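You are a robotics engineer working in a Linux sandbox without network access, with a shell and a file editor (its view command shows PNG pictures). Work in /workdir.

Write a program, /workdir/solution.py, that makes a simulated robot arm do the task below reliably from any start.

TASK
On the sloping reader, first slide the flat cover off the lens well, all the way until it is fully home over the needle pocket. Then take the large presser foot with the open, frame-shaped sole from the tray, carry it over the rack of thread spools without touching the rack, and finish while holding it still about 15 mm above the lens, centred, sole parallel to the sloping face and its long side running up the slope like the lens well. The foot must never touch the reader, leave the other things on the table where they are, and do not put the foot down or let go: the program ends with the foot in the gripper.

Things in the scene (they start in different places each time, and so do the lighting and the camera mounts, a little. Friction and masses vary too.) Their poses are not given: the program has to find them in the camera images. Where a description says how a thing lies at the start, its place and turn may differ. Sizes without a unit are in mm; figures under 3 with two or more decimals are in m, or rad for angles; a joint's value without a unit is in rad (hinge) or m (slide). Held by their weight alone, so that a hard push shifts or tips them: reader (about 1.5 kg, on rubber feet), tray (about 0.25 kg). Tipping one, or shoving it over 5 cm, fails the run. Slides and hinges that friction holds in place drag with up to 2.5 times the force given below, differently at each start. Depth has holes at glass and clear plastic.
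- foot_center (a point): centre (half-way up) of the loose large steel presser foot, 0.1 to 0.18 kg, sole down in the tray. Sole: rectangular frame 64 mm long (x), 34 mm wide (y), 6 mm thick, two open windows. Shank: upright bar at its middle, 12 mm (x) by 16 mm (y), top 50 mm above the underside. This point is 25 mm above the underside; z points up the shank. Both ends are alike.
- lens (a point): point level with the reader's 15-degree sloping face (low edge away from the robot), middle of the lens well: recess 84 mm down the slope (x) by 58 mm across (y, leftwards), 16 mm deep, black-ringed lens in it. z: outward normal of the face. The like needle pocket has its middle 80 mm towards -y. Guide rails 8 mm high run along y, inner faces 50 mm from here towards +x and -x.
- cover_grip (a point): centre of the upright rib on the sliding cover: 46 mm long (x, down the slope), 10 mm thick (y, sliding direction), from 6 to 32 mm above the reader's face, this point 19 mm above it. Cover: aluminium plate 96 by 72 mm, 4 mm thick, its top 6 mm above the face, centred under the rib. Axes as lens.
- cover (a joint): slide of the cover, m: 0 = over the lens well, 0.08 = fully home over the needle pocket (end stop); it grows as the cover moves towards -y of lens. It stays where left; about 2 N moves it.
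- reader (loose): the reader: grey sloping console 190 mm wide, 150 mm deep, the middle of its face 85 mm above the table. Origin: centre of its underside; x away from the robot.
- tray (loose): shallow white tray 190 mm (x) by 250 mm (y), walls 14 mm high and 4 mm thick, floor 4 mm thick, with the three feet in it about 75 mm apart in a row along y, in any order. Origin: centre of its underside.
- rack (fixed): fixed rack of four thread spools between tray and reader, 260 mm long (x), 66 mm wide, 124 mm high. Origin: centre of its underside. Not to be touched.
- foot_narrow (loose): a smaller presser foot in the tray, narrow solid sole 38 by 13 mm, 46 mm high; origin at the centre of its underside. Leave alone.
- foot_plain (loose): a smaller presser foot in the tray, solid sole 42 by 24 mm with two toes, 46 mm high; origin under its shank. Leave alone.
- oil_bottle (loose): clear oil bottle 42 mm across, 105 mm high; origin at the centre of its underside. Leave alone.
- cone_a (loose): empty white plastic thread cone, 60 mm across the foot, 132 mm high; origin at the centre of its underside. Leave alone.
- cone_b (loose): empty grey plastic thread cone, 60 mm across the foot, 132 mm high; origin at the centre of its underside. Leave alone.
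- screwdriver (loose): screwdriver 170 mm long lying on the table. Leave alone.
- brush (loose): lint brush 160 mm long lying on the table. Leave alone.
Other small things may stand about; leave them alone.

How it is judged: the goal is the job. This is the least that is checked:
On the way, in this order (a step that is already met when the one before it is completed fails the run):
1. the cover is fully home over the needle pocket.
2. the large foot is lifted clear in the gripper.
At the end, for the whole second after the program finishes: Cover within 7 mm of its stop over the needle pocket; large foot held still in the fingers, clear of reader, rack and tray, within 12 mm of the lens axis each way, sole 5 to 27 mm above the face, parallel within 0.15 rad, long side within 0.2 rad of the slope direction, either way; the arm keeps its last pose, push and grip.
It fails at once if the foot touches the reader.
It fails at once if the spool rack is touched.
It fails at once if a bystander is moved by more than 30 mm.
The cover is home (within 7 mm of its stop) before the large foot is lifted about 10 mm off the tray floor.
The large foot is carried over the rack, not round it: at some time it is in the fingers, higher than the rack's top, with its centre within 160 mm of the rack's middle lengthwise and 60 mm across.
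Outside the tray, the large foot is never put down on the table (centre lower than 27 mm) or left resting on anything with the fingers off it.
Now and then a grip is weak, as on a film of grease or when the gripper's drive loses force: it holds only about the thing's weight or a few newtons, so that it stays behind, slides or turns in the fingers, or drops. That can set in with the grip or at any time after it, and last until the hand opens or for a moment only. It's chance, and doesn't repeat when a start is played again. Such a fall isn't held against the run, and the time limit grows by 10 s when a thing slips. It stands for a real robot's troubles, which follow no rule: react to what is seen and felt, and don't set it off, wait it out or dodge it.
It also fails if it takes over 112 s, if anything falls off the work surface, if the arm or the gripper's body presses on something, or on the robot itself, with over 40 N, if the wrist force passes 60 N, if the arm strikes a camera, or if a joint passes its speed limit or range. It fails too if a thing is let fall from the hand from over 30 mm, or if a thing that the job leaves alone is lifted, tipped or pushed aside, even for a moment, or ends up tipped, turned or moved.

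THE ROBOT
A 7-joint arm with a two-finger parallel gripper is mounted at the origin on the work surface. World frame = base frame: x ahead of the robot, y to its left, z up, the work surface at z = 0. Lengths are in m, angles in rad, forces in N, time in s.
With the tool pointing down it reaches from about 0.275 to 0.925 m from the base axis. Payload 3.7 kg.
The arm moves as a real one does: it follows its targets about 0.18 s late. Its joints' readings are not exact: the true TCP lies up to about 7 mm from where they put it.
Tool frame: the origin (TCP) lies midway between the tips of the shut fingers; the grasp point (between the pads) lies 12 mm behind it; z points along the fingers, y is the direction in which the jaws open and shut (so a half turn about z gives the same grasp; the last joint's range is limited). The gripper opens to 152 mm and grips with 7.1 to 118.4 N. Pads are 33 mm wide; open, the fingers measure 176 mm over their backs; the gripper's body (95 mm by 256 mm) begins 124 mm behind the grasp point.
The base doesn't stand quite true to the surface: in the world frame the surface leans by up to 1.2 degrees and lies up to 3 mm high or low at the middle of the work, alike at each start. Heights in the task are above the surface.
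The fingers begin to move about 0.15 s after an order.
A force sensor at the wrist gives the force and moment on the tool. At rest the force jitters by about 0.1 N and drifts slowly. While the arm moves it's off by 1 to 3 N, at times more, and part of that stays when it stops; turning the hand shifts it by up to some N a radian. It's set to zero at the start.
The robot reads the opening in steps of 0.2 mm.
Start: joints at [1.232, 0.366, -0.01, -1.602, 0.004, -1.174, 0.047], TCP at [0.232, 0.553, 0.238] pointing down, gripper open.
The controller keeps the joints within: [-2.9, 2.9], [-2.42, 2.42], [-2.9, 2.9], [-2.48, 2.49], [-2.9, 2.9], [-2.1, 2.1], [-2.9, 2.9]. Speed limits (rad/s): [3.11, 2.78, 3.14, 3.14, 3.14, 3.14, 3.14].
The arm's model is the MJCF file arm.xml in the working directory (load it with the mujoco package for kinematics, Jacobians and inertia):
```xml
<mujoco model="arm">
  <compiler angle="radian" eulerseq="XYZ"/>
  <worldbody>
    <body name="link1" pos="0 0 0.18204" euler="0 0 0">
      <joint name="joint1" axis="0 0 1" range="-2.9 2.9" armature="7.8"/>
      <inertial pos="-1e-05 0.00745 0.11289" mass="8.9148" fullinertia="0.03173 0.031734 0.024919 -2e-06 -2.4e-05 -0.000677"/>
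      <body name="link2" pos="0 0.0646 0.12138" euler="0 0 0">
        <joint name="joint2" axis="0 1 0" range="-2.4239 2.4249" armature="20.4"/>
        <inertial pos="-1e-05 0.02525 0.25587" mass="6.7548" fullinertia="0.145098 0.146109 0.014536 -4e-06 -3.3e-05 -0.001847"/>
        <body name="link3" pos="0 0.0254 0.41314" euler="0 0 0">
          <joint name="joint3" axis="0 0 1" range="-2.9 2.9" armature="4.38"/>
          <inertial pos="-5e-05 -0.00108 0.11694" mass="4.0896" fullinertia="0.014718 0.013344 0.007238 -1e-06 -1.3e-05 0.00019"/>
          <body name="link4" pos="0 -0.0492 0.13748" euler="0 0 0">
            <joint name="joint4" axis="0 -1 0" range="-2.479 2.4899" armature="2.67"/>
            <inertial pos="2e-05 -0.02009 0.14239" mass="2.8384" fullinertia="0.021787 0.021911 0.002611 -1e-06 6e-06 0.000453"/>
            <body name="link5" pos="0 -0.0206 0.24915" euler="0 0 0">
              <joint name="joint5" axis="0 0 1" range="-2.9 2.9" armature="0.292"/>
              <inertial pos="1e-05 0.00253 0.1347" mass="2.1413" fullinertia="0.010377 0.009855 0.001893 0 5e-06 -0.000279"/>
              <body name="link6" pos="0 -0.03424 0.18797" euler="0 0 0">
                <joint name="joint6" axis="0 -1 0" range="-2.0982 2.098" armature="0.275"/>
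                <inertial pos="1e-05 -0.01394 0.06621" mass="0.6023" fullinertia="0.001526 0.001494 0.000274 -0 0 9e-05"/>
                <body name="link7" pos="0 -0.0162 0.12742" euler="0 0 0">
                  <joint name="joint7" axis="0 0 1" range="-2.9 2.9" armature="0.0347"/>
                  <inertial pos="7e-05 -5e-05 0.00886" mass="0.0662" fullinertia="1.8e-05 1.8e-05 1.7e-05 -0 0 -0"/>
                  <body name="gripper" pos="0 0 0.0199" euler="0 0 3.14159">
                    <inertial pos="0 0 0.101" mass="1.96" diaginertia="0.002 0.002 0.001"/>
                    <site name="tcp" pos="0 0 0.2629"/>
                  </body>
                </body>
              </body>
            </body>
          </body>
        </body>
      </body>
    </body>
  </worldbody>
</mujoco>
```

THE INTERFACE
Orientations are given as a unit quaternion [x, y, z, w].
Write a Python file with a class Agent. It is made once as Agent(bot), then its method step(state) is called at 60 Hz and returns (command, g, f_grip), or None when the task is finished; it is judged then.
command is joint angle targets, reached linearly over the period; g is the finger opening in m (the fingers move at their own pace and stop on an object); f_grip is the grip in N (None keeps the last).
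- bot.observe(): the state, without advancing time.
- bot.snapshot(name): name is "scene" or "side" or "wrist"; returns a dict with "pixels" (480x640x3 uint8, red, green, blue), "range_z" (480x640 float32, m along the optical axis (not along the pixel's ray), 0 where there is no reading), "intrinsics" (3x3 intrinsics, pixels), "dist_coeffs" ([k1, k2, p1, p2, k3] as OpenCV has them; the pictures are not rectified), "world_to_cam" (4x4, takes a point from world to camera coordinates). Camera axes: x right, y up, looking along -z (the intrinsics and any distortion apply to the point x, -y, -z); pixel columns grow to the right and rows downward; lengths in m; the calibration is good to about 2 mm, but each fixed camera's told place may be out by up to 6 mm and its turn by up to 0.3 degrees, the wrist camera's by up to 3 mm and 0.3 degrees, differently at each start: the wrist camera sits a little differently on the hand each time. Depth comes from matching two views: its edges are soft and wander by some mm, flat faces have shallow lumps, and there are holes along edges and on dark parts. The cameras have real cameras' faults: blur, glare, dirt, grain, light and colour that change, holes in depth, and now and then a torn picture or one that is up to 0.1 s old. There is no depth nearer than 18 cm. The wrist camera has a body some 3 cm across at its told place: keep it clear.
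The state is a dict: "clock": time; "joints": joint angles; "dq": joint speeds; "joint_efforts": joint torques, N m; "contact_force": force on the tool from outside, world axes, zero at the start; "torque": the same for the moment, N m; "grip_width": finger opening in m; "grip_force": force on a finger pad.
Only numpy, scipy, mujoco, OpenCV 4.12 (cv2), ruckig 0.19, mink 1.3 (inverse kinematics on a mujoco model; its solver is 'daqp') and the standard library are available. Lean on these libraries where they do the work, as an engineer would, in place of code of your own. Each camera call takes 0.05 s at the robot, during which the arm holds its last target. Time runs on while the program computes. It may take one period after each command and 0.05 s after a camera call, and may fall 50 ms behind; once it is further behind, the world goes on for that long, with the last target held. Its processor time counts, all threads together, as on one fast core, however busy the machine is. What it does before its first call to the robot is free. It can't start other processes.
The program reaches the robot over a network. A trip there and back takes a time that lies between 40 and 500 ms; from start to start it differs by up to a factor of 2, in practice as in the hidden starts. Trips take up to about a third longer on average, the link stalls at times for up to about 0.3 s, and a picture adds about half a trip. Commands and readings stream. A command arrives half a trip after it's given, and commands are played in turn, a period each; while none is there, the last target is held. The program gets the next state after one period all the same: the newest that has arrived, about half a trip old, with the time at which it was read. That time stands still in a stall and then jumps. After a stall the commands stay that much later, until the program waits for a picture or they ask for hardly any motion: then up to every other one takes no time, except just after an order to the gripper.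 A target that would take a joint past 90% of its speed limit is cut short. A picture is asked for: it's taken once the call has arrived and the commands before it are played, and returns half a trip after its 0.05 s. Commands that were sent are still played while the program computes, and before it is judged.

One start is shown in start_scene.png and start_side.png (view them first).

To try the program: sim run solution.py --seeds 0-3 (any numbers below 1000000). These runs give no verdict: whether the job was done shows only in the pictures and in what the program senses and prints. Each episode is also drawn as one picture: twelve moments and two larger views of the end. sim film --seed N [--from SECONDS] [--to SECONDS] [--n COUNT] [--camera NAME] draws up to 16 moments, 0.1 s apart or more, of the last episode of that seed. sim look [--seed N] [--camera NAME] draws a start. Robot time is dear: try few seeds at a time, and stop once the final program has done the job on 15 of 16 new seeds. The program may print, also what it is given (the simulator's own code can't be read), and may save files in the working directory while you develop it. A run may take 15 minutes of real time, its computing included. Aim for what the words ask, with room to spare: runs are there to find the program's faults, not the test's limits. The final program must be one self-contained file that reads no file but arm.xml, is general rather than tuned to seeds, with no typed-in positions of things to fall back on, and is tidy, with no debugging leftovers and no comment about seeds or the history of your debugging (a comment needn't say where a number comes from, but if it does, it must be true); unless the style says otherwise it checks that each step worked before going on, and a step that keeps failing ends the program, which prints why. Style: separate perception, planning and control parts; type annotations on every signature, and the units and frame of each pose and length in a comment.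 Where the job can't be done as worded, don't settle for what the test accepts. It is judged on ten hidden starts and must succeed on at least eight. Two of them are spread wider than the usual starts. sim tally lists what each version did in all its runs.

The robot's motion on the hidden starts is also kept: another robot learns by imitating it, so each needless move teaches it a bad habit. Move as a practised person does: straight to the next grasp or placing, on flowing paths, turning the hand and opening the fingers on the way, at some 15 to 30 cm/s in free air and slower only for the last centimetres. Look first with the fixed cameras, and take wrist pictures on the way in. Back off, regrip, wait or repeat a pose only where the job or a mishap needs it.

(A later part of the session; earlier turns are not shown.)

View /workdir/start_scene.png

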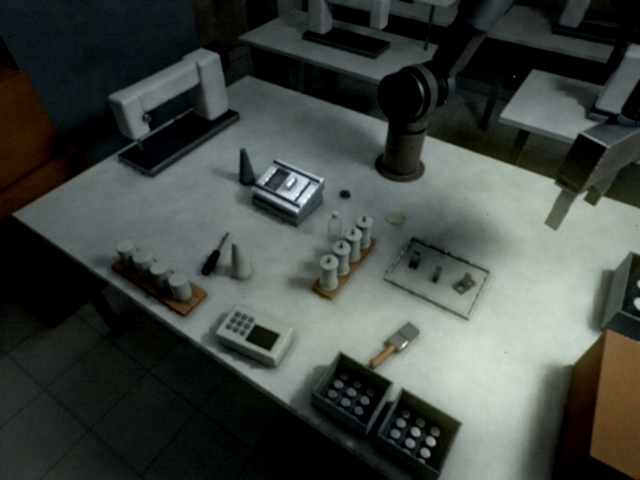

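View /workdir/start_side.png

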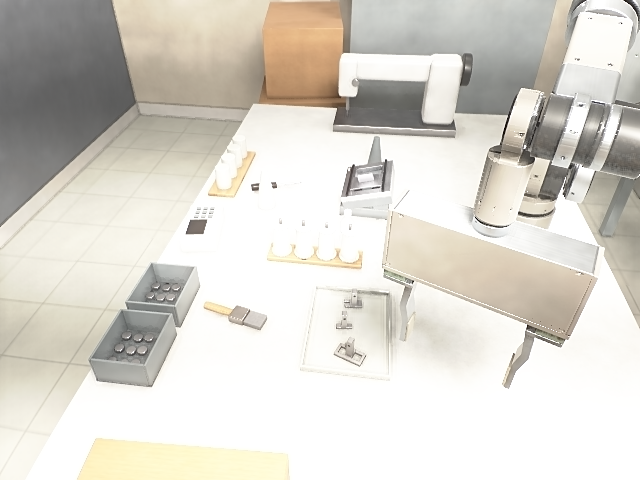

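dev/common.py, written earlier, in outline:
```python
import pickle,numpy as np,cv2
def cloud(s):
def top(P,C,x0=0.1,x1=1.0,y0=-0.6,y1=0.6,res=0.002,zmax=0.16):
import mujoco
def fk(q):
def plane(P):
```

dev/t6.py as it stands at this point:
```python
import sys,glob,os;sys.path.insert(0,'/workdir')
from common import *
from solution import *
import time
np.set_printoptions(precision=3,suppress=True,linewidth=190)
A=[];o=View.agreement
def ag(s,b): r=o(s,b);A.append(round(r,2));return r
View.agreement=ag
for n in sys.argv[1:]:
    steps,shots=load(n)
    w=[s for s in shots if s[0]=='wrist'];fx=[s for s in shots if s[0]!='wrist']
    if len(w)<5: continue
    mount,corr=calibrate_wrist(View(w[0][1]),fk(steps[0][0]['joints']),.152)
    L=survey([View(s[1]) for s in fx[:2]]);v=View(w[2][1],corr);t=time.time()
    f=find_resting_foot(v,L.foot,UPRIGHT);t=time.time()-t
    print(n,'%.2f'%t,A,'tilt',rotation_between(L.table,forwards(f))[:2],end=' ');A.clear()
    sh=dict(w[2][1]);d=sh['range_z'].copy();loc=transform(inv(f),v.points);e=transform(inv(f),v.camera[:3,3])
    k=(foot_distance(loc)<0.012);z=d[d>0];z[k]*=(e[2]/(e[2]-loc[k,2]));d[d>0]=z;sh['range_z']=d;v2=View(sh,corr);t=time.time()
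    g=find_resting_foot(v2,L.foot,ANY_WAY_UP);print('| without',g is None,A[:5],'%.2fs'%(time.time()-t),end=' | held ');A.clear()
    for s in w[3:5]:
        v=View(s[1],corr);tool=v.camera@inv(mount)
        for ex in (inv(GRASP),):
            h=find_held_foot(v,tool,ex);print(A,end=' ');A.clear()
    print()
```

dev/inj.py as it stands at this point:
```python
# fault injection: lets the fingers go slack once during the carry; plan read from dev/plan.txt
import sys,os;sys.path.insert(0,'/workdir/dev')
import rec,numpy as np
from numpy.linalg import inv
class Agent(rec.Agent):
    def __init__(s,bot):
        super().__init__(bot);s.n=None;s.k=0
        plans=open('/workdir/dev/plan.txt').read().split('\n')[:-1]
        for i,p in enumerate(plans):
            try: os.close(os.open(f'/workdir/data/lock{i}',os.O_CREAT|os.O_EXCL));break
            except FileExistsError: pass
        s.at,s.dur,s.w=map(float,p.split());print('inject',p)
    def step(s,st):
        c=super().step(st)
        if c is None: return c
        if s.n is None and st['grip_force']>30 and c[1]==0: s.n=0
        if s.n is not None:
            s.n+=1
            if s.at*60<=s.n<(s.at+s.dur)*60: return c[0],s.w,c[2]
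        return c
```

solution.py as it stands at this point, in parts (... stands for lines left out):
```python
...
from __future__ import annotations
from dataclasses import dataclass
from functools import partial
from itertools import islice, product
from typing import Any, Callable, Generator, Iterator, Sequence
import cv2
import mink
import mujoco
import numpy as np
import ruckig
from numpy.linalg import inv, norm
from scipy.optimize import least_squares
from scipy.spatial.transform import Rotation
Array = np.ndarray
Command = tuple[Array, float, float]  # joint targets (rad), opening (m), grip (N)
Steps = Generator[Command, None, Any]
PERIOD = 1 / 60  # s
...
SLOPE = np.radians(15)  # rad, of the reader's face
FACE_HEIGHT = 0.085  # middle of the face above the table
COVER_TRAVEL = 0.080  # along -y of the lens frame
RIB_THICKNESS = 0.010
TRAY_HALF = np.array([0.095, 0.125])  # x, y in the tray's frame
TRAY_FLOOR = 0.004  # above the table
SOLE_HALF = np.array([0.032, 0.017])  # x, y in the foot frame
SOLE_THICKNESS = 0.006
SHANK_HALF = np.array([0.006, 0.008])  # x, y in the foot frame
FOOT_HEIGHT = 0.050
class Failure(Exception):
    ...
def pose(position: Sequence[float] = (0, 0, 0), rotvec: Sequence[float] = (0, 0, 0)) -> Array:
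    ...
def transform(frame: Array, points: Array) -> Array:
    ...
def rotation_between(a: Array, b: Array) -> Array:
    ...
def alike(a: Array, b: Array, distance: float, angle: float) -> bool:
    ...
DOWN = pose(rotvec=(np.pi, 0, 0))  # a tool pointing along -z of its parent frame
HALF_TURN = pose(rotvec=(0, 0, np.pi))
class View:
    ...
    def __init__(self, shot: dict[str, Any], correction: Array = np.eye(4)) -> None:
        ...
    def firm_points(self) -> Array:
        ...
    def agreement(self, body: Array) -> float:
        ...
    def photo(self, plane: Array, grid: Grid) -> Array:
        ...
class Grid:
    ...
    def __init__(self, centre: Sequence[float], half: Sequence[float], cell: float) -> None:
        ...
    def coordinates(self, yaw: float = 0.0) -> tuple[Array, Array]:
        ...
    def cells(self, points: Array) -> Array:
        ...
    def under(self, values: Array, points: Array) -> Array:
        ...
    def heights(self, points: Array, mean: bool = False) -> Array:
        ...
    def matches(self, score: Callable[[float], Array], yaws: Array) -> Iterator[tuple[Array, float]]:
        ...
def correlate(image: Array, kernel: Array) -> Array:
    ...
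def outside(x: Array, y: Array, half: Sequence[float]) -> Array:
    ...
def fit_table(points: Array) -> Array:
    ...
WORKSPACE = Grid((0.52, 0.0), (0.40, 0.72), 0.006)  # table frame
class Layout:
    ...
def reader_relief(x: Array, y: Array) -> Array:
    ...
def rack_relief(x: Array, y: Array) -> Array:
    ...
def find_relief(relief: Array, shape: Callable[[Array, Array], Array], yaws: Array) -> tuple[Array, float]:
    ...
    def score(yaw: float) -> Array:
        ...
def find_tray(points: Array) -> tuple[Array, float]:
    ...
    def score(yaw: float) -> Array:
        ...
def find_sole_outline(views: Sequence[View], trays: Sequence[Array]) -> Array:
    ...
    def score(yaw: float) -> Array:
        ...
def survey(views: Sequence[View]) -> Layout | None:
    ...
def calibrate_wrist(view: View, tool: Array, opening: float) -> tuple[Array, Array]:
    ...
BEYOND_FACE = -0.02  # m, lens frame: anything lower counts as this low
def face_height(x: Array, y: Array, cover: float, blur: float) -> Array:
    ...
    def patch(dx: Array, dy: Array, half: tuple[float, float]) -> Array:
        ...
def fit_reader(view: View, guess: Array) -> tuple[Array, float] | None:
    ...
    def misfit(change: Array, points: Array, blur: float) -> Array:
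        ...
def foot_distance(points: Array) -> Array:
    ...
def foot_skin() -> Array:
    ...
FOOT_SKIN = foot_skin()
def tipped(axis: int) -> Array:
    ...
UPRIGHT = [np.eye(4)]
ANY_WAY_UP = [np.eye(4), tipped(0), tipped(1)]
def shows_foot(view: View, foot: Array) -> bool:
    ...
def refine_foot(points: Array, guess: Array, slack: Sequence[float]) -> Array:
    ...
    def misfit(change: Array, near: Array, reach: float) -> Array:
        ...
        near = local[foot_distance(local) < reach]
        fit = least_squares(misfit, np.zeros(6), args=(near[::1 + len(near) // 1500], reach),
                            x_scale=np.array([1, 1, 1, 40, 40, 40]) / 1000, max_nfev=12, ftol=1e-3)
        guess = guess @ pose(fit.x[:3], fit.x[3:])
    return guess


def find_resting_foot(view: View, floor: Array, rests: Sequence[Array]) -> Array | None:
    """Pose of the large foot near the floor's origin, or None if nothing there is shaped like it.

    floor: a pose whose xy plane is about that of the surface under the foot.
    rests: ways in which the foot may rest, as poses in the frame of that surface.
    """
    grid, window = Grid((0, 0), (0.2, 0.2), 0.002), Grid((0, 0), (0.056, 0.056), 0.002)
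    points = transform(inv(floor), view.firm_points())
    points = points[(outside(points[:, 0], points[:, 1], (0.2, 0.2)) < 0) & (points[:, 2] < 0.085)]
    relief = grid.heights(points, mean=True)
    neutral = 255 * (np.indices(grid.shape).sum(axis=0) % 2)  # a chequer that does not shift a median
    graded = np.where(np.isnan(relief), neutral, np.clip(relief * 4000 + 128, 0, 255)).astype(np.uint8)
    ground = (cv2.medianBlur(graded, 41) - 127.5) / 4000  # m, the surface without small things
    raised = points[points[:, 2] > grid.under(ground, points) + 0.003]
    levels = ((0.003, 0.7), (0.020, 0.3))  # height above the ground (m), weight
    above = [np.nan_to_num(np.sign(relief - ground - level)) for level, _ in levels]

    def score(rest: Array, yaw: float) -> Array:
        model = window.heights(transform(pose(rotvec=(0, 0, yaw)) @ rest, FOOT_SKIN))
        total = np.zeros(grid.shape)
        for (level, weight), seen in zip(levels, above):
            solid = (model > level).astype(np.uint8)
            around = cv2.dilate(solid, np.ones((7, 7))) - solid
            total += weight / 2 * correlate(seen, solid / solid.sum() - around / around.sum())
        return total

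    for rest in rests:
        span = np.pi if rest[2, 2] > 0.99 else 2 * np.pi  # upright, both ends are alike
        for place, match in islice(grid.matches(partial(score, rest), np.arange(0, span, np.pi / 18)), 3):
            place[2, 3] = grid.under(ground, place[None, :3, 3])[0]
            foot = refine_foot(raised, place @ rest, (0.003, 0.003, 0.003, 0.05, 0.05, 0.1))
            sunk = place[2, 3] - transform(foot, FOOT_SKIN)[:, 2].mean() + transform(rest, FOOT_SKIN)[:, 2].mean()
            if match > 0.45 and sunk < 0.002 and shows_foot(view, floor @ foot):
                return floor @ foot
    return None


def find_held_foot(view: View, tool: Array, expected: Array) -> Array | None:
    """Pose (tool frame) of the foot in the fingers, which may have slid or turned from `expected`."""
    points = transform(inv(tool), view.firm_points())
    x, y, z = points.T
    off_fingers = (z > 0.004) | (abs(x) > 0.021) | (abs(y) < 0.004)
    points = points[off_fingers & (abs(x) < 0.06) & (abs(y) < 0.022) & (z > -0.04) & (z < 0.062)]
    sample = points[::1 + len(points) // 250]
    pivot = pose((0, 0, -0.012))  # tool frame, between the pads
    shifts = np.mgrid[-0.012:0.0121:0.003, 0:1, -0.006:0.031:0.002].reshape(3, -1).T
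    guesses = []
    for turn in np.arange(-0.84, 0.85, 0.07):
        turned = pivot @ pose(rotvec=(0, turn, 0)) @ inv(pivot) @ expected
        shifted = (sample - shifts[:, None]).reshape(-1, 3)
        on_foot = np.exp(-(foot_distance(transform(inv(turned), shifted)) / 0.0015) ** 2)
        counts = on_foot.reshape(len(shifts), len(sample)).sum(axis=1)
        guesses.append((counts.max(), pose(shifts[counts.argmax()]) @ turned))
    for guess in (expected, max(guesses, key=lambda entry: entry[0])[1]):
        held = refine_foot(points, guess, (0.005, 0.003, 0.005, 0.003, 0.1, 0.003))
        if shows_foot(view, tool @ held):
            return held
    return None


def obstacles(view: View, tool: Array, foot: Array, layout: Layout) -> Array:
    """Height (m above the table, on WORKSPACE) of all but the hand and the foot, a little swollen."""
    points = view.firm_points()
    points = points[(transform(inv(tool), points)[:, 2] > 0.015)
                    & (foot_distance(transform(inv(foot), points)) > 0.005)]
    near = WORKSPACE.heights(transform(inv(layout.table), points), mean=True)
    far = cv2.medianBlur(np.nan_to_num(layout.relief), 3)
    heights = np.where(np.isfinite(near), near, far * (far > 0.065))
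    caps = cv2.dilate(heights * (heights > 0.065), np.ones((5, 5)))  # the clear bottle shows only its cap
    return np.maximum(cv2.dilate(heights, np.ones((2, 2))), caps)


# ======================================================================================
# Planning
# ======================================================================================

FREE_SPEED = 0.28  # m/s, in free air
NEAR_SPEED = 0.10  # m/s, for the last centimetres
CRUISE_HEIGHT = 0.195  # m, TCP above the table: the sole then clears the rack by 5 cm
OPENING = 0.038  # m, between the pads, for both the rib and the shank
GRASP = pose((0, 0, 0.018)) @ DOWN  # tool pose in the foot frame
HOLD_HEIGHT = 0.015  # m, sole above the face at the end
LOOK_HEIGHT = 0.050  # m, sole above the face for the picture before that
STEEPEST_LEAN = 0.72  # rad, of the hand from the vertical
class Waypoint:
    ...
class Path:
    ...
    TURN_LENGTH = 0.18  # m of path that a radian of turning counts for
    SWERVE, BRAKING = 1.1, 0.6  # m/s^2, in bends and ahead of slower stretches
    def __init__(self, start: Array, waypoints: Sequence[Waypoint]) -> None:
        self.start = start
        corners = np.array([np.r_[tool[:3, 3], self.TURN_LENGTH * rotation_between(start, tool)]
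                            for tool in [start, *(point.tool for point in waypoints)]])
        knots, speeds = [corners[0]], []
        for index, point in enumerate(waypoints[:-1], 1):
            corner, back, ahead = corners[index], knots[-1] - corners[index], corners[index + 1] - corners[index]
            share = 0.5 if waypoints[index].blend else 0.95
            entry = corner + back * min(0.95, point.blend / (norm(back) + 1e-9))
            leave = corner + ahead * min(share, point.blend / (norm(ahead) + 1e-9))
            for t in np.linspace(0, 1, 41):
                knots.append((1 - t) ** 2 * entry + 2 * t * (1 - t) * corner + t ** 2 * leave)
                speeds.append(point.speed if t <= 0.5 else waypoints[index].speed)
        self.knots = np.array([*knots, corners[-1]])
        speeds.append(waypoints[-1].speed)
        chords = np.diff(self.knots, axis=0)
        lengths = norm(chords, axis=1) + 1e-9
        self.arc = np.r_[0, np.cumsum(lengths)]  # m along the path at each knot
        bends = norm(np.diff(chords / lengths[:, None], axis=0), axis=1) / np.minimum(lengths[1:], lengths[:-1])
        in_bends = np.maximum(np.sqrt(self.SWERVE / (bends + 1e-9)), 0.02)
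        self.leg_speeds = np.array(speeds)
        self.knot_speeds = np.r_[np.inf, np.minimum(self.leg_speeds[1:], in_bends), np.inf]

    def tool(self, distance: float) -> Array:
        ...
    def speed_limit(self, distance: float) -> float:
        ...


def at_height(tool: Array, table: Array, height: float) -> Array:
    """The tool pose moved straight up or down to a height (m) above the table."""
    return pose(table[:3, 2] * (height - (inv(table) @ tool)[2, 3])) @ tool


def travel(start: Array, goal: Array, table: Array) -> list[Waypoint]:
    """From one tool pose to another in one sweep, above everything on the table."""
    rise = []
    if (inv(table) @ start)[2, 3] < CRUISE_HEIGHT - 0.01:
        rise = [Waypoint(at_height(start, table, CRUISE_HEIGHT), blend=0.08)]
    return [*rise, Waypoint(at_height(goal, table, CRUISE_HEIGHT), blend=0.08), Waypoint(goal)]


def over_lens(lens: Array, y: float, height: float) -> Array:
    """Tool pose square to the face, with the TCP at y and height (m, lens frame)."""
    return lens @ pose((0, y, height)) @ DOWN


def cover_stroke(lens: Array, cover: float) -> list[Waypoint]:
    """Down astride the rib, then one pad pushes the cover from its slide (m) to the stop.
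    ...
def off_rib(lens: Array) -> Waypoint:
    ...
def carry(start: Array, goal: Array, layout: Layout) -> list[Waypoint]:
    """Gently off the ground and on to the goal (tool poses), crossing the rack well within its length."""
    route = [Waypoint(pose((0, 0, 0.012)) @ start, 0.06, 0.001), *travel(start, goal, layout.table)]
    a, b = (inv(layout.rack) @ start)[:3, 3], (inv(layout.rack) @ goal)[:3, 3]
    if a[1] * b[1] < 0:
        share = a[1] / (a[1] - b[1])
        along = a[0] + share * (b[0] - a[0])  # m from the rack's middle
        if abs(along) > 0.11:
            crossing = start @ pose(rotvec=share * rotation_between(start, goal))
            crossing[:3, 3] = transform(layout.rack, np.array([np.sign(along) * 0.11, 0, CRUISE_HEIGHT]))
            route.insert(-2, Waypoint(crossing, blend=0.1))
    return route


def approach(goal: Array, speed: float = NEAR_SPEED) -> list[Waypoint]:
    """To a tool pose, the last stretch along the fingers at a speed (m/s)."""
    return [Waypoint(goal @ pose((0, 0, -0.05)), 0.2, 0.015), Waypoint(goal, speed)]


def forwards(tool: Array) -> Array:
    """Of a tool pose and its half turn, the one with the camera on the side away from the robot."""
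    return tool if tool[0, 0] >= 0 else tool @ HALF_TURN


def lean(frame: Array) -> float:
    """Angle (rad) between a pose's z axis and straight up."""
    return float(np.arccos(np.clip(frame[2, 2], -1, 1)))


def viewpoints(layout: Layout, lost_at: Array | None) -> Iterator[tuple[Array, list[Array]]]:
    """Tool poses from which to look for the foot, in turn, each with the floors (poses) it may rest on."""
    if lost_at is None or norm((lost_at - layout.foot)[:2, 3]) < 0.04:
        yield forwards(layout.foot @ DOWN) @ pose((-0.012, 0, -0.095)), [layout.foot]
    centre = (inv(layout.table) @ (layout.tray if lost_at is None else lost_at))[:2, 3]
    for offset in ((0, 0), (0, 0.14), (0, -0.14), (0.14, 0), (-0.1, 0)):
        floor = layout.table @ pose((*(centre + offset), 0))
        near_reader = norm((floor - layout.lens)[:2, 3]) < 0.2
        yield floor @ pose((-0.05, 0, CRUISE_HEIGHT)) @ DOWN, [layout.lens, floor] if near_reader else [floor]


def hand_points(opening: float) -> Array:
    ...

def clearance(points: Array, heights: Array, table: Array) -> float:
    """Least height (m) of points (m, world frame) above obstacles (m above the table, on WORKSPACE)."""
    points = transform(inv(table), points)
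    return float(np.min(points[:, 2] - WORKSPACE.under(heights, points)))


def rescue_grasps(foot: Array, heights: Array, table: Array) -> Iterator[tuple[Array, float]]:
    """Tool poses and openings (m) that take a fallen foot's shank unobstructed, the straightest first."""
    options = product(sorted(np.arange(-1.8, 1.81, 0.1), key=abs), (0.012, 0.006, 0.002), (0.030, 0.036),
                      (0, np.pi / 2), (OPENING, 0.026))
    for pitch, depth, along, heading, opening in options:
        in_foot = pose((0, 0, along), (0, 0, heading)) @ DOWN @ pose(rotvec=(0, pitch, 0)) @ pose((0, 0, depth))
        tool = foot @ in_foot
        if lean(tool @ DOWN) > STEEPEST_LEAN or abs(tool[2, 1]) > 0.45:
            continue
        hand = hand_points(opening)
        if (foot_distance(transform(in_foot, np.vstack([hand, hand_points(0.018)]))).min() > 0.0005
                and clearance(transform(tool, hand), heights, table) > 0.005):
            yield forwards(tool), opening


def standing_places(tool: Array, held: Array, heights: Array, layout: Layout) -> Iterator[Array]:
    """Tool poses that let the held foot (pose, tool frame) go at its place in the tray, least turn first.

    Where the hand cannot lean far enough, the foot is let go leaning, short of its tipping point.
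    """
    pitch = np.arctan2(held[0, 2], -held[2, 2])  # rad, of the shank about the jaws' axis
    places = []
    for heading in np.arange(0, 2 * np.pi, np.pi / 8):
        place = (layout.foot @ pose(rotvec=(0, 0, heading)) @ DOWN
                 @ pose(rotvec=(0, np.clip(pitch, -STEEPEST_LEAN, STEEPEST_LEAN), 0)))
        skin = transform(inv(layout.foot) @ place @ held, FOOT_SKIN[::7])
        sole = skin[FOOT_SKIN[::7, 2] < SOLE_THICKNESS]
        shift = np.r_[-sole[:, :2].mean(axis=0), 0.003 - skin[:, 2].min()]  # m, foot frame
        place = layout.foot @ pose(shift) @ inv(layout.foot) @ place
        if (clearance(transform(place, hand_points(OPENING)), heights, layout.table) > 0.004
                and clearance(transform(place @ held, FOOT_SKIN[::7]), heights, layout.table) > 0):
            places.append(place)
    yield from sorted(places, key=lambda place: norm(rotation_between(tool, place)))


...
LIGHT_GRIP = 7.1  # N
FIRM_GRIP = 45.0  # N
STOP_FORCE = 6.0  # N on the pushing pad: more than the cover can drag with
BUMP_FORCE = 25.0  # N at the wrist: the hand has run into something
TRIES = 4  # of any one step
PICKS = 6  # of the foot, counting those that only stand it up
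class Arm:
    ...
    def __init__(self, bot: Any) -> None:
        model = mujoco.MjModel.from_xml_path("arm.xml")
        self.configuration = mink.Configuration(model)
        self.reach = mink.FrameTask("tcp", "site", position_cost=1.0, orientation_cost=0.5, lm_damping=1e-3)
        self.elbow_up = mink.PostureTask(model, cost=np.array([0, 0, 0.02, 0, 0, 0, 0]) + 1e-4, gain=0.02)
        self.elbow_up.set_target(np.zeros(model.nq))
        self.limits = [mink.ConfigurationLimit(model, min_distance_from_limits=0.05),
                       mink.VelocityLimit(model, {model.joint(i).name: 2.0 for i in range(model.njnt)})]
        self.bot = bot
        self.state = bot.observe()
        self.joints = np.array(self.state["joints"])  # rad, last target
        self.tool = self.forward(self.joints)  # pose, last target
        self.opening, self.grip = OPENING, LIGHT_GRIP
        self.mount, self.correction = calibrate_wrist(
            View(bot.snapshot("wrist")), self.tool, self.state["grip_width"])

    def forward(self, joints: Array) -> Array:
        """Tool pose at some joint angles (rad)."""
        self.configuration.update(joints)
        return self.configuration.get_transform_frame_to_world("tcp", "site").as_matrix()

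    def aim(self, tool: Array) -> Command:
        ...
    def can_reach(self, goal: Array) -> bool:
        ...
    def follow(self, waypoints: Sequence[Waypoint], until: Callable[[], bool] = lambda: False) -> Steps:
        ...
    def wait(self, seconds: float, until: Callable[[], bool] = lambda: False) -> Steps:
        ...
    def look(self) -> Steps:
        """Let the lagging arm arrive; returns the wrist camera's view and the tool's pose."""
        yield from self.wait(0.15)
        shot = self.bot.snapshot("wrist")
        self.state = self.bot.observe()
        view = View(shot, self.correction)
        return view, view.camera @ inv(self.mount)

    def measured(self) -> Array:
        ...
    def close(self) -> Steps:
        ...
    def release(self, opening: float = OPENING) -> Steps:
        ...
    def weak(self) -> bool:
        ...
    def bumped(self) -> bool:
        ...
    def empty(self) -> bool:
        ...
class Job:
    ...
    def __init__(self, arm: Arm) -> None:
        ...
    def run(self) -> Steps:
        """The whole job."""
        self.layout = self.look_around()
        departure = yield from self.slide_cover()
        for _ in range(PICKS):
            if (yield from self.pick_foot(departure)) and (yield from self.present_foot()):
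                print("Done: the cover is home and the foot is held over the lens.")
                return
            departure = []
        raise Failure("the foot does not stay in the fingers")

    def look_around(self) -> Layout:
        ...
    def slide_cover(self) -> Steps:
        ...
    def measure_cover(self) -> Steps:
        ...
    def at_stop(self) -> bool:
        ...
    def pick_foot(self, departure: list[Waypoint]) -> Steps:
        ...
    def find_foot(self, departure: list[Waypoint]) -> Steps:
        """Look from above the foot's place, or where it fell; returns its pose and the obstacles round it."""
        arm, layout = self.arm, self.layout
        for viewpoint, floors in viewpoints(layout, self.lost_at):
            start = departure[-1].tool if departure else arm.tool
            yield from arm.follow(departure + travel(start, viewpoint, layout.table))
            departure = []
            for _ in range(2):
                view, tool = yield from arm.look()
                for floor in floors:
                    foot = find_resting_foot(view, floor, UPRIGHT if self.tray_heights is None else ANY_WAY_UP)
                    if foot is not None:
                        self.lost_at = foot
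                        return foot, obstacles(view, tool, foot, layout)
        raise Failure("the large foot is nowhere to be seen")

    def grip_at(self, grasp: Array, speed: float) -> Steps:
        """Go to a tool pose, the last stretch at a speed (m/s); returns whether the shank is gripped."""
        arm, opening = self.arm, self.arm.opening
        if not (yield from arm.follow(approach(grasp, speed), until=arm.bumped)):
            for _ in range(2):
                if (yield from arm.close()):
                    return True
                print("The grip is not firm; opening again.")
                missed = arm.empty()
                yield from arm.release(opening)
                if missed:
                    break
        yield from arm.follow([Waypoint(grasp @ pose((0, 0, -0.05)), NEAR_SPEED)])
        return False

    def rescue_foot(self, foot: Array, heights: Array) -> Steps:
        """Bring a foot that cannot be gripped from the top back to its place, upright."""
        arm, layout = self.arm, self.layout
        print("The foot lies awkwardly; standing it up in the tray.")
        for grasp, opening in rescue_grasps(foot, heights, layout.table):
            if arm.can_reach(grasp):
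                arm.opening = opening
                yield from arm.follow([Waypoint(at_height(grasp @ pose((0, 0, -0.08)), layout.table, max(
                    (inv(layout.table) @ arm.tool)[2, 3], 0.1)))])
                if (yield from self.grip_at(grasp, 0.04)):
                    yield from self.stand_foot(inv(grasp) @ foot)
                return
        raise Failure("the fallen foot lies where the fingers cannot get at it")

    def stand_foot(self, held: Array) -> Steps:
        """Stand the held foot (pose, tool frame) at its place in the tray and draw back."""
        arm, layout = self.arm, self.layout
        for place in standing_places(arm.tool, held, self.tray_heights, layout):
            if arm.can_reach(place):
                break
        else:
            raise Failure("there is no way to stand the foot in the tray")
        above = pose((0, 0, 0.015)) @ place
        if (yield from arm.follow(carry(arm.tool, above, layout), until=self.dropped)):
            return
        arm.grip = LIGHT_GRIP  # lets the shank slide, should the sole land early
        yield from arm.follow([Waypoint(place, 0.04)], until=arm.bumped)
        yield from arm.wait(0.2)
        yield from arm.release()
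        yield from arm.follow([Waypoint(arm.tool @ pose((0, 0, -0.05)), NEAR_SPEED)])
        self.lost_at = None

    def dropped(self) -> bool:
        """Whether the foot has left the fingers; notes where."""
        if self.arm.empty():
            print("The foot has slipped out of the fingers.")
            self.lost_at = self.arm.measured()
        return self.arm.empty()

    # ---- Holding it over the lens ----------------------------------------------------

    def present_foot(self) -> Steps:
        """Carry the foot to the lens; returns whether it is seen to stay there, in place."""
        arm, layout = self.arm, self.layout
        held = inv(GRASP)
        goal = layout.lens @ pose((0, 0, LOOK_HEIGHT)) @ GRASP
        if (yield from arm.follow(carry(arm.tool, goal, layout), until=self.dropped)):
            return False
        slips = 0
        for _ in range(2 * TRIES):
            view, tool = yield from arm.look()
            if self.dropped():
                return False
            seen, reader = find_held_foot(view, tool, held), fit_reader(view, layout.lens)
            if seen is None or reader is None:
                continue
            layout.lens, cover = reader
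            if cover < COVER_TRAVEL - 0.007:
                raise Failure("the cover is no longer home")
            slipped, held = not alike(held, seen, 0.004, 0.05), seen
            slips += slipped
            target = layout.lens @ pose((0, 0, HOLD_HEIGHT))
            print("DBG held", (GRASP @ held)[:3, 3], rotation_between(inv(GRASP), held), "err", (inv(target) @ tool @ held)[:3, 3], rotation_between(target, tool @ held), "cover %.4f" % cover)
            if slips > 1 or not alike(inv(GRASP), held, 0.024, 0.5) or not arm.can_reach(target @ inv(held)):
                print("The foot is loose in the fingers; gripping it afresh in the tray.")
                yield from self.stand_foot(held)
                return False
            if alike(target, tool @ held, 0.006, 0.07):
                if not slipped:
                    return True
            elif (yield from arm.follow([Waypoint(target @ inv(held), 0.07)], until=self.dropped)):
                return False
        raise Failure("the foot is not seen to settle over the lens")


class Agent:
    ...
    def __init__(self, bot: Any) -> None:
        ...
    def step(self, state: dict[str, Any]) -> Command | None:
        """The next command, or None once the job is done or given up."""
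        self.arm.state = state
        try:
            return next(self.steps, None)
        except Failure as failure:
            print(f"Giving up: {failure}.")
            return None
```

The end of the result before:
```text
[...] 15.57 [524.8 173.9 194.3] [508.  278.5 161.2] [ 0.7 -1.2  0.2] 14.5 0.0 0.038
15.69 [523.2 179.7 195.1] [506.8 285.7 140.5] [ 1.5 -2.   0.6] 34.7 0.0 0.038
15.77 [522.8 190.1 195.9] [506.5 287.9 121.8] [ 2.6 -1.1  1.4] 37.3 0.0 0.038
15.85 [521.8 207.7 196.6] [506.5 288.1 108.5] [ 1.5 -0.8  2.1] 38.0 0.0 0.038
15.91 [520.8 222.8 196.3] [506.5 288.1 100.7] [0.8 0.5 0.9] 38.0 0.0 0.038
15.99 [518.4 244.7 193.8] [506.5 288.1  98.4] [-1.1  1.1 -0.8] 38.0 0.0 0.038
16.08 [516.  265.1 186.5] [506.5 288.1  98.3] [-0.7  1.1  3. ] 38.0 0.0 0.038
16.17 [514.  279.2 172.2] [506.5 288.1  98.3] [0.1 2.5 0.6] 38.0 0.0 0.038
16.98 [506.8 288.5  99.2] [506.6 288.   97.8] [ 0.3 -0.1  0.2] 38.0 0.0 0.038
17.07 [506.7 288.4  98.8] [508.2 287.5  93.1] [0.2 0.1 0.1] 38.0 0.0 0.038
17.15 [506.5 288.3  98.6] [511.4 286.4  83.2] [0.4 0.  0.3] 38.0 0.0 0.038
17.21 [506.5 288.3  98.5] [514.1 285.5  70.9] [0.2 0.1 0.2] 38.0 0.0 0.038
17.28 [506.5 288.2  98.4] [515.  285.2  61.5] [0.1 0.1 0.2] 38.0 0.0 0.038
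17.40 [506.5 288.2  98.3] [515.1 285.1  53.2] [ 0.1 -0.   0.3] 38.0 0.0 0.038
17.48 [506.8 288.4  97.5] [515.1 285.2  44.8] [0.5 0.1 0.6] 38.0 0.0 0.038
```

```bash
cd /workdir; python - <<'E'
s=open('solution.py').read()
a=s.index("def find_resting_foot");b=s.index("    def score(rest")
s=s[:a]+'''NEARBY = Grid((0, 0), (0.2, 0.2), 0.002)  # in the frame of the floor that is searched


def bare_ground(relief: Array) -> Array:
    """A relief (m, on NEARBY; NaN where unseen) without the small things on it."""
    neutral = 255 * (np.indices(relief.shape).sum(axis=0) % 2)  # a chequer does not shift a median
    graded = np.where(np.isnan(relief), neutral, np.clip(relief * 4000 + 128, 0, 255)).astype(np.uint8)
    return (cv2.medianBlur(graded, 41) - 127.5) / 4000


def find_resting_foot(view: View, floor: Array, rests: Sequence[Array], ground: Array | None = None) -> Array | None:
    """Pose of the large foot near the floor's origin, or None if nothing there is shaped like it.

    floor: a pose whose xy plane is about that of the surface under the foot.
    rests: ways in which the foot may rest, as poses in the frame of that surface.
    ground: the surface's height (m, on NEARBY), where it is not simply flat.
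    """
    window = Grid((0, 0), (0.056, 0.056), NEARBY.cell)
    points = transform(inv(floor), view.firm_points())
    points = points[(outside(points[:, 0], points[:, 1], -NEARBY.corner) < 0) & (points[:, 2] < 0.085)]
    relief = NEARBY.heights(points, mean=True)
    ground = bare_ground(relief) if ground is None else ground
    raised = points[points[:, 2] > NEARBY.under(ground, points) + 0.003]
    levels = ((0.003, 0.7), (0.026, 0.3))  # height above the ground (m), weight
    above = [np.nan_to_num(np.sign(relief - ground - level)) for level, _ in levels]

'''+s[b:]
a=s.index("    for rest in rests:\n        span");b=s.index("def find_held_foot")
s=s[:a]+'''    for rest in rests:
        span = np.pi if rest[2, 2] > 0.99 else 2 * np.pi  # upright, both ends are alike
        for place, match in islice(NEARBY.matches(partial(score, rest), np.arange(0, span, np.pi / 18)), 3):
            if match < 0.35:
                break
            place[2, 3] = NEARBY.under(ground, place[None, :3, 3])[0]
            near = raised[norm(raised[:, :2] - place[:2, 3], axis=1) < 0.06]
            propped = [pose((0, 0, lift)) @ place @ rest for lift in np.arange(0, 0.019, 0.002)]
            guess = max(propped, key=lambda foot: np.sum(abs(foot_distance(transform(inv(foot), near))) < 0.001))
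            foot = refine_foot(near, guess, (0.003, 0.003, 0.003, 0.08, 0.08, 0.1))
            sunk = np.mean(transform(place @ rest, FOOT_SKIN)[:, 2] - transform(foot, FOOT_SKIN)[:, 2])
            if sunk < 0.002 and shows_foot(view, floor @ foot):
                return floor @ foot
    return None


def find_fallen_foot(view: View, floor: Array, lens: Array) -> Array | None:
    """Pose of the large foot, any way up, near the origin of a floor (pose) or on the reader."""
    foot = None
    if norm((floor - lens)[:2, 3]) < 0.25:
        foot = find_resting_foot(view, lens, ANY_WAY_UP, face_height(*NEARBY.coordinates(), COVER_TRAVEL, 0.001))
    return find_resting_foot(view, floor, ANY_WAY_UP) if foot is None else foot


'''+s[b:]
s=s.replace("total = np.zeros(grid.shape)","total = np.zeros(NEARBY.shape)")
s=s.replace("Iterator[tuple[Array, list[Array]]]","Iterator[tuple[Array, Array]]").replace("each with the floors (poses) it may rest on","each with the floor (pose) in view").replace("-0.095)), [layout.foot]","-0.095)), layout.foot")
s=s.replace('''        near_reader = norm((floor - layout.lens)[:2, 3]) < 0.2
''','').replace("@ DOWN, [layout.lens, floor] if near_reader else [floor]","@ DOWN, floor")
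s=s.replace("for viewpoint, floors in","for viewpoint, floor in").replace('''                for floor in floors:
                    foot = find_resting_foot(view, floor, UPRIGHT if self.tray_heights is None else ANY_WAY_UP)
                    if foot is not None:
                        self.lost_at = foot
                        return foot, obstacles(view, tool, foot, layout)
''','''                foot = (find_resting_foot(view, floor, UPRIGHT) if self.tray_heights is None
                        else find_fallen_foot(view, floor, layout.lens))
                if foot is not None:
                    self.lost_at = foot
                    return foot, obstacles(view, tool, foot, layout)
''')
a=s.index("def travel(");b=s.index("def over_lens")
s=s[:a]+'''def travel(start: Array, goal: Array, table: Array) -> list[Waypoint]:
    """From one tool pose to another in one sweep; above everything on the table, unless they are close."""
    heights = [(inv(table) @ tool)[2, 3] for tool in (start, goal)]
    top = CRUISE_HEIGHT if norm((goal - start)[:2, 3]) > 0.07 else max(heights)
    corners = [Waypoint(at_height(tool, table, top), blend=0.08)
               for tool, height in zip((start, goal), heights) if height < top - 0.005]
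    return [*corners, Waypoint(goal)]


'''+s[b:]
s=s.replace("route.insert(-2, Waypoint(crossing","route.insert(len(route) - 2, Waypoint(crossing") if False else s
open('solution.py','w').write(s)
E
cat > dev/t9.py <<'E'
import sys;sys.path.insert(0,'/workdir')
from common import *
from solution import *
import solution,time
A=[];o=View.agreement
def ag(s,b): r=o(s,b);A.append(round(r,2));return r
View.agreement=ag
for a in sys.argv[1:]:
    n,k=a.split(':')
    steps,shots=load(n);w=[s for s in shots if s[0]=='wrist']
    mount,corr=calibrate_wrist(View(w[0][1]),fk(steps[0][0]['joints']),.152)
    L=survey([View(s[1]) for s in shots if s[0]!='wrist'][:2]);L.lens=fit_reader(View(w[1][1],corr),L.lens)[0]@pose((0,-.002,0))
    v=View(w[int(k)][1],corr);tool=v.camera@inv(mount);fl=L.table@pose((*(tool[:2,3]+[.05,0]),0));t=time.time()
    f=find_fallen_foot(v,fl,L.lens);print(a,A,time.time()-t);A.clear()
    if f is None: continue
    print(inv(L.table)@f,lean(f));H=obstacles(v,tool,f,L);t=time.time()
    print('std clearance',clearance(transform(f@GRASP,hand_points(OPENING)),H,L.table))
    for g,op in islice(rescue_grasps(f,H,L.table),3): print(op,lean(g@DOWN),(inv(f)@g)[:3,2:].T.ravel(),clearance(transform(g,hand_points(op)),H,L.table),time.time()-t)
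    im=cv2.applyColorMap(np.clip(H/0.14*255+20,0,255).astype(np.uint8),cv2.COLORMAP_TURBO);im=cv2.resize(im,None,fx=6,fy=6,interpolation=0)
    p=((transform(inv(L.table)@f,FOOT_SKIN)[:,:2]-WORKSPACE.corner)*1000+3).astype(int);im[p[:,0],p[:,1]]=255
    cv2.imwrite(f'pics/{n}.png',im[::-1,::-1])
E
OMP_NUM_THREADS=1 python dev/t9.py r54730f:3 rf165a3:4; OMP_NUM_THREADS=1 python dev/t6.py $(ls data | grep '^r7[256]' | sed s/.pkl//) | cut -c1-120
```

View /workdir/pics/r54730f.png

```text
r54730f:3 [0.89, 0.9] 0.6652452945709229
[[-0.9191 -0.0805 -0.3858  0.4235]
 [-0.394   0.176   0.9021 -0.0622]
 [-0.0047  0.9811 -0.1935  0.0116]
 [ 0.      0.      0.      1.    ]] 1.74848352828433
std clearance -0.1521949196924992
rf165a3:4 [0.94, 0.98] 0.17544317245483398
[[ 0.9858  0.1672 -0.0157  0.4747]
 [-0.1674  0.9858 -0.0119 -0.2344]
 [ 0.0135  0.0144  0.9998  0.0766]
 [ 0.      0.      0.      1.    ]] 0.03037567246010718
std clearance -0.025704065961199368
r752714 0.15 [0.94, 0.96] tilt [0.008 0.009] | without True [0.06, 0.07] 0.74s | held [0.92, 0.99] [0.9, 0.96] 
r752725 0.16 [0.89, 0.95] tilt [0.014 0.004] | without True [0.32, 0.08, 0.0] 0.56s | held [0.82, 0.94] [0.84, 0.99] 
r756388 0.14 [0.92, 0.87] tilt [-0.01  -0.005] | without True [0.1, 0.07] 0.55s | held [0.87, 0.95] [0.87, 0.95] 
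r756405 0.13 [0.88, 0.96] tilt [-0.     0.004] | without True [0.35] 0.56s | held [0.87, 0.96] [0.83, 0.98] 
r756698 0.12 [0.87, 0.92] tilt [-0.004  0.004] | without True [0.07, 0.07, 0.11] 0.59s | held [0.87, 0.99] [0.88, 0.98] 
r756857 0.13 [0.92, 0.93] tilt [-0.003  0.005] | without True [0.16] 0.52s | held [0.87, 0.96] [0.89, 0.99] 
r760486 0.12 [0.88, 0.96] tilt [ 0.002 -0.002] | without True [] 0.48s | held [0.89, 0.98] [0.86, 0.99] 
r760504 0.14 [0.89, 0.9] tilt [0.006 0.002] | without True [0.36] 0.57s | held [0.91, 0.96] [0.97, 0.96] 
r760850 0.13 [0.88, 0.98] tilt [-0.011  0.009] | without True [] 0.49s | held [0.96, 0.99] [0.94, 0.97] 
r761217 0.16 [0.87, 0.95] tilt [-0.005  0.004] | without True [0.36] 0.59s | held [0.93, 0.95] [0.91, 0.92]
```

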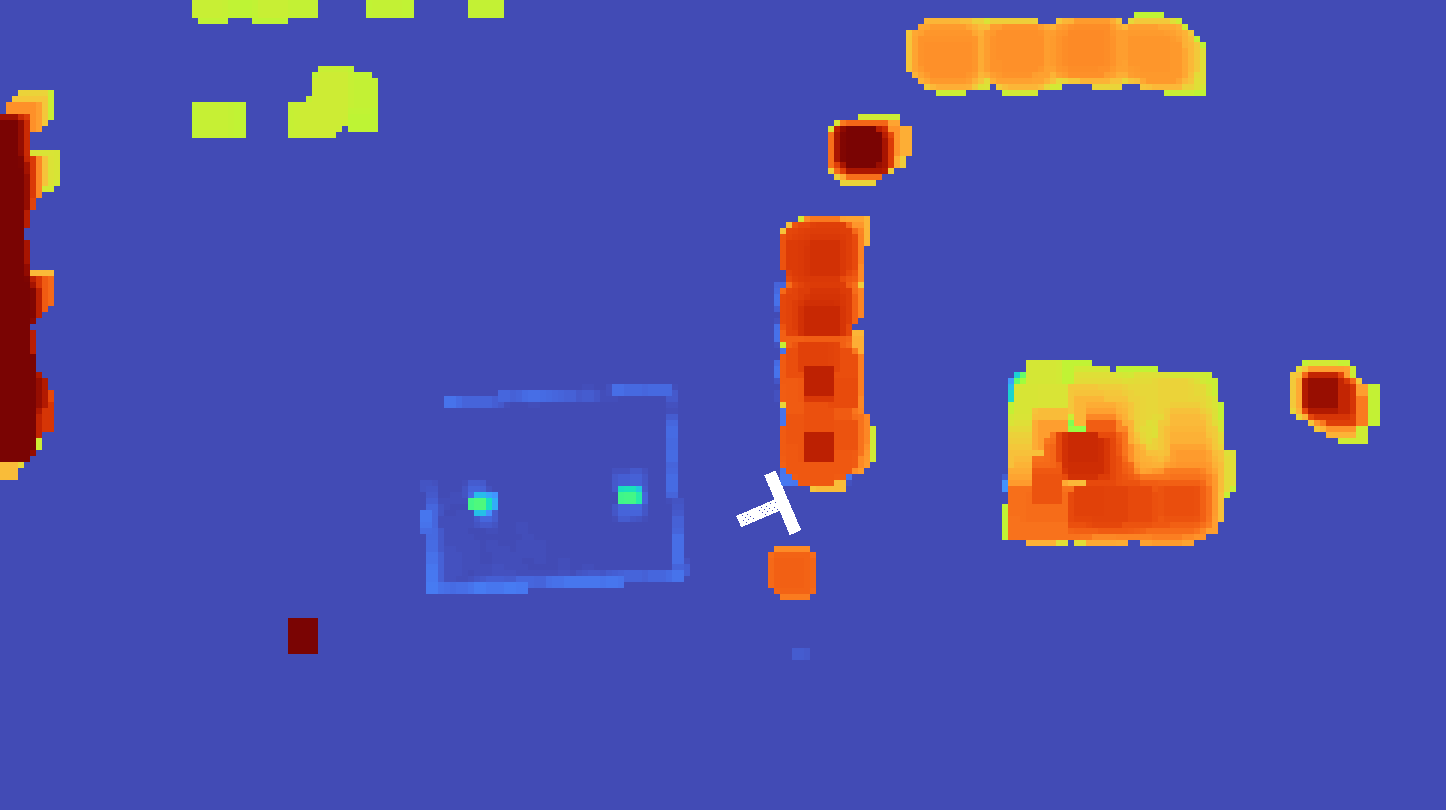

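```bash
cd /workdir; python - <<'E'
s=open('solution.py').read()
a=s.index("    near = WORKSPACE.heights(transform(inv(layout.table), points), mean=True)");b=s.index("# ====",a)
s=s[:a]+'''    near = WORKSPACE.heights(transform(inv(layout.table), points), mean=True)
    far = cv2.medianBlur(np.nan_to_num(layout.relief), 3)
    heights = np.where(np.isfinite(near), near, np.where(far > 0.065, far, np.nanmedian(near)))
    caps = cv2.dilate(heights - (heights < 0.065), np.ones((5, 5)))  # the clear bottle shows only its cap
    heights = np.maximum(cv2.dilate(heights, np.ones((2, 2))), caps)
    x, y = NEARBY.coordinates()
    face = np.dstack([x, y, face_height(x, y, COVER_TRAVEL, 0.001)])
    face = face[outside(x, y + COVER_TRAVEL / 2, (0.085, 0.105)) < 0]
    reader = WORKSPACE.heights(transform(inv(layout.table) @ layout.lens, face))
    return np.where(np.isfinite(reader), reader, heights)


'''+s[b:]
a=s.index("def travel(");b=s.index("def over_lens")
s=s[:a]+'''def travel(start: Array, goal: Array, table: Array, speed: float = FREE_SPEED) -> list[Waypoint]:
    """From one tool pose to another in one sweep; above everything on the table, unless they are close."""
    apart = norm((goal - start)[:2, 3])
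    heights = [(inv(table) @ tool)[2, 3] for tool in (start, goal)]
    top = CRUISE_HEIGHT if apart > 0.07 else max(heights)
    corners = [Waypoint(at_height(tool, table, top), speed, 0.08)
               for tool, height in zip((start, goal), heights) if apart > 0.035 and height < top - 0.005]
    return [*corners, Waypoint(goal, speed, 0.015)]


'''+s[b:]
s=s.replace("share = 0.5 if waypoints[index].blend else 0.95","share = 0.5 if index < len(waypoints) - 1 else 0.95")
a=s.index("def approach(");b=s.index("def forwards")
s=s[:a]+'''def drawn_back(tool: Array) -> Array:
    """The tool pose drawn back along the fingers until they are clear of the shank."""
    return tool @ pose((0, 0, -0.05))


'''+s[b:]
a=s.index("def rescue_grasps(");b=s.index("def standing_places")
s=s[:a]+'''def rescue_grasps(foot: Array, heights: Array, table: Array) -> Iterator[tuple[Array, float]]:
    """Tool poses and openings (m) that take a fallen foot's shank unobstructed, the straightest first."""
    pad = np.mgrid[-0.015:0.015:16j, 0:0:1j, -0.045:-0.001:23j].reshape(3, -1).T  # tool frame, 4 mm^2 each
    for pitch, heading in product(sorted(np.arange(-1.8, 1.81, 0.1), key=abs), (0, np.pi / 2)):
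        turn = pose(rotvec=(0, 0, heading)) @ DOWN @ pose(rotvec=(0, pitch, 0))
        if lean(foot @ turn @ DOWN) > STEEPEST_LEAN or abs((foot @ turn)[2, 1]) > 0.45:
            continue
        options = [pose((0, 0, along)) @ turn @ pose((0, 0, depth))
                   for along, depth in product((0.024, 0.030, 0.036), np.arange(-0.008, 0.013, 0.002))]
        contacts = [np.sum(foot_distance(transform(option, pad)) < 0) for option in options]
        for index, opening in product(np.argsort(contacts)[::-1], (OPENING, 0.026)):
            option, hand = options[index], hand_points(opening)
            if (contacts[index] >= 25 and clearance(transform(foot @ option, hand), heights, table) > 0.005
                    and foot_distance(transform(option, hand_points(0.022))).min() > 0.0025):
                yield forwards(foot @ option), opening


'''+s[b:]
s=s.replace('''        if not (yield from arm.follow(approach(grasp, speed), until=arm.bumped)):
''','''        route = [*travel(arm.tool, drawn_back(grasp), self.layout.table, 0.2), Waypoint(grasp, speed)]
        if not (yield from arm.follow(route, until=arm.bumped)):
''').replace("Waypoint(grasp @ pose((0, 0, -0.05)), NEAR_SPEED)","Waypoint(drawn_back(grasp), NEAR_SPEED)").replace("Waypoint(arm.tool @ pose((0, 0, -0.05)), NEAR_SPEED)","Waypoint(drawn_back(arm.tool), NEAR_SPEED)")
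s=s.replace('''                yield from arm.follow([Waypoint(at_height(grasp @ pose((0, 0, -0.08)), layout.table, max(
                    (inv(layout.table) @ arm.tool)[2, 3], 0.1)))])
''','')
s=s.replace('''        above = pose((0, 0, 0.015)) @ place
        if (yield from arm.follow(carry(arm.tool, above, layout), until=self.dropped)):
            return
''','''        if not alike(arm.tool, place, 0.06, 0.3):
            yield from arm.follow(carry(arm.tool, pose((0, 0, 0.015)) @ place, layout), until=arm.empty)
            if self.dropped():
                return
''')
s=s.replace('''        if self.arm.empty():
            print("The foot has slipped out of the fingers.")
            self.lost_at = self.arm.measured()
        return self.arm.empty()
''','''        if self.arm.empty():
            print("The foot has slipped out of the fingers.")
            self.lost_at = self.arm.forward(self.arm.last_holding)
        return self.arm.empty()
''')
s=s.replace('''    def forward(self''','''    def update(self, state: dict[str, Any]) -> None:
        """Take in the newest readings."""
        self.state = state
        if not self.empty():
            self.last_holding = state["joints"]  # rad

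    def forward(self''',1)
s=s.replace("        self.state = bot.observe()\n","        self.update(bot.observe())\n").replace("        self.state = self.bot.observe()\n","        self.update(self.bot.observe())\n").replace("self.arm.state = state","self.arm.update(state)")
s=s.replace("if (yield from self.pick_foot(departure)) and (yield from self.present_foot()):","""if ((yield from self.pick_foot(departure)) and (yield from self.carry_foot())
                    and (yield from self.present_foot())):""")
a=s.index("    def present_foot");b=s.index("        slips = 0")
s=s[:a]+'''    def carry_foot(self) -> Steps:
        """Carry the foot over the rack to above the lens; returns whether it is still held."""
        arm, layout = self.arm, self.layout
        goal = layout.lens @ pose((0, 0, LOOK_HEIGHT)) @ GRASP

        def failing() -> bool:
            return arm.empty() or (arm.weak() and norm((arm.measured() - layout.foot)[:2, 3]) < 0.03)

        if (yield from arm.follow(carry(arm.tool, goal, layout), until=failing)) and not arm.empty():
            print("The grip went weak over the tray; looking.")
            view, tool = yield from arm.look()
            if self.dropped():
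                return False
            held = find_held_foot(view, tool, inv(GRASP))
            if held is not None and (arm.weak() or not alike(inv(GRASP), held, 0.012, 0.3)):
                yield from self.stand_foot(held)
                return False
            yield from arm.follow(carry(arm.tool, goal, layout), until=arm.empty)
        return not self.dropped()

    def present_foot(self) -> Steps:
        """Lower the foot to its place over the lens; returns whether it is seen to stay there."""
        arm, layout = self.arm, self.layout
        held = inv(GRASP)
'''+s[b:]
s=s.replace('''            if alike(target, tool @ held, 0.006, 0.07):
                if not slipped:
                    return True
            elif (yield from arm.follow([Waypoint(target @ inv(held), 0.07)], until=self.dropped)):
                return False
''','''            if not alike(target, tool @ held, 0.006, 0.07):
                yield from arm.follow([Waypoint(target @ inv(held), 0.07)], until=arm.empty)
            elif not slipped:
                return True
''')
open('solution.py','w').write(s)
E
OMP_NUM_THREADS=1 python dev/t9.py r54730f:3 rf165a3:4
printf "1.2 0.4 0.022\n1.7 0.4 0.022\n2.4 0.4 0.022\n0.9 0.4 0.022\n" > dev/plan.txt; rm -f data/lock*; sim run dev/inj.py --seeds 20-23
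```

```text
r54730f:3 [0.89, 0.9] 0.6694431304931641
[[-0.9191 -0.0805 -0.3858  0.4235]
 [-0.394   0.176   0.9021 -0.0622]
 [-0.0047  0.9811 -0.1935  0.0116]
 [ 0.      0.      0.      1.    ]] 1.74848352828433
std clearance -0.1521949196924992
0.038 0.6485021824527784 [-0.     -0.8912 -0.4536 -0.      0.0036  0.0258] 0.005644006041325782 0.016338348388671875
0.026 0.6485021824527784 [-0.     -0.8912 -0.4536 -0.      0.0036  0.0258] 0.005281658968880843 0.0172882080078125
0.038 0.6485021824527784 [-0.     -0.8912 -0.4536  0.      0.0053  0.0267] 0.006681360583274674 0.018929481506347656
rf165a3:4 [0.94, 0.98] 0.13688898086547852
[[ 0.9858  0.1672 -0.0157  0.4747]
 [-0.1674  0.9858 -0.0119 -0.2344]
 [ 0.0135  0.0144  0.9998  0.0766]
 [ 0.      0.      0.      1.    ]] 0.03037567246010718
std clearance 0.007952712377230789
0.026 0.03037567246010718 [ 0.    -0.    -1.     0.     0.     0.012] 0.014383851680863868 0.0026390552520751953
0.026 0.03037567246010718 [ 0.    -0.    -1.     0.     0.     0.014] 0.01638346186474693 0.0033779144287109375
0.038 0.03037567246010718 [ 0.    -0.    -1.    -0.    -0.     0.016] 0.005953102193347715 0.0038895606994628906
seed 20: ran (22.87 s, 1.72 s of it while the program computed)
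  peaks (forces smoothed over 0.04 s; joint_speed as a share of its limit): {'wrist_N': 13.78, 'joint_speed': 0.26}
  printed:
    r5057ec
    inject 1.7 0.4 0.022
    The foot has slipped out of the fingers.
    The foot lies awkwardly; standing it up in the tray.
    Giving up: the fallen foot lies where the fingers cannot get at it.
seed 21: ran (41.48 s, 2.61 s of it while the program computed)
  peaks (forces smoothed over 0.04 s; joint_speed as a share of its limit): {'wrist_N': 15.52, 'joint_speed': 0.6}
  printed:
    r8e4a13
    inject 0.9 0.4 0.022
    The grip went weak over the tray; looking.
    The foot has slipped out of the fingers.
    The foot lies awkwardly; standing it up in the tray.
    DBG held [-0.0005 -0.0002 -0.0001] [-0.0007  0.0025  0.    ] err [-0.0001  0.0054  0.0405] [ 0.0014 -0.0038 -0.0008] cover 0.0807
    DBG held [-0.0004 -0.0018 -0.0001] [-0.0014  0.0048  0.    ] err [ 0.0002 -0.0014  0.0021] [-0.0002  0.0032  0.0014] cover 0.0801
    Done: the cover is home and the foot is held over the lens.
seed 22: ran (28.06 s, 1.11 s of it while the program computed)
  peaks (forces smoothed over 0.04 s; joint_speed as a share of its limit): {'wrist_N': 17.85, 'joint_speed': 0.2}
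  printed:
    r1d2769
    inject 2.4 0.4 0.022
    The grip went weak over the tray; looking.
    DBG held [-0.      0.0011  0.    ] [ 0.0005  0.0028 -0.0003] err [0.0009 0.0053 0.0411] [0.0008 0.0006 0.0016] cover 0.0810
    DBG held [-0.0002  0.0012  0.    ] [ 0.0011  0.0022 -0.0007] err [-0.0002 -0.0001  0.0005] [-0.0005 -0.0035  0.0001] cover 0.0810
    Done: the cover is home and the foot is held over the lens.
seed 23: ran (26.47 s, 3.44 s of it while the program computed)
  peaks (forces smoothed over 0.04 s; joint_speed as a share of its limit): {'wrist_N': 18.47, 'joint_speed': 0.23}
  printed:
    r587d50
    inject 1.2 0.4 0.022
    The foot has slipped out of the fingers.
    The foot lies awkwardly; standing it up in the tray.
    Giving up: the fallen foot lies where the fingers cannot get at it.
seed 20 drawn, picture: /workdir/pics/film_42_20.png
seed 21 drawn, picture: /workdir/pics/film_42_21.png
seed 22 drawn, picture: /workdir/pics/film_42_22.png
seed 23 drawn, picture: /workdir/pics/film_42_23.png
4 run
```

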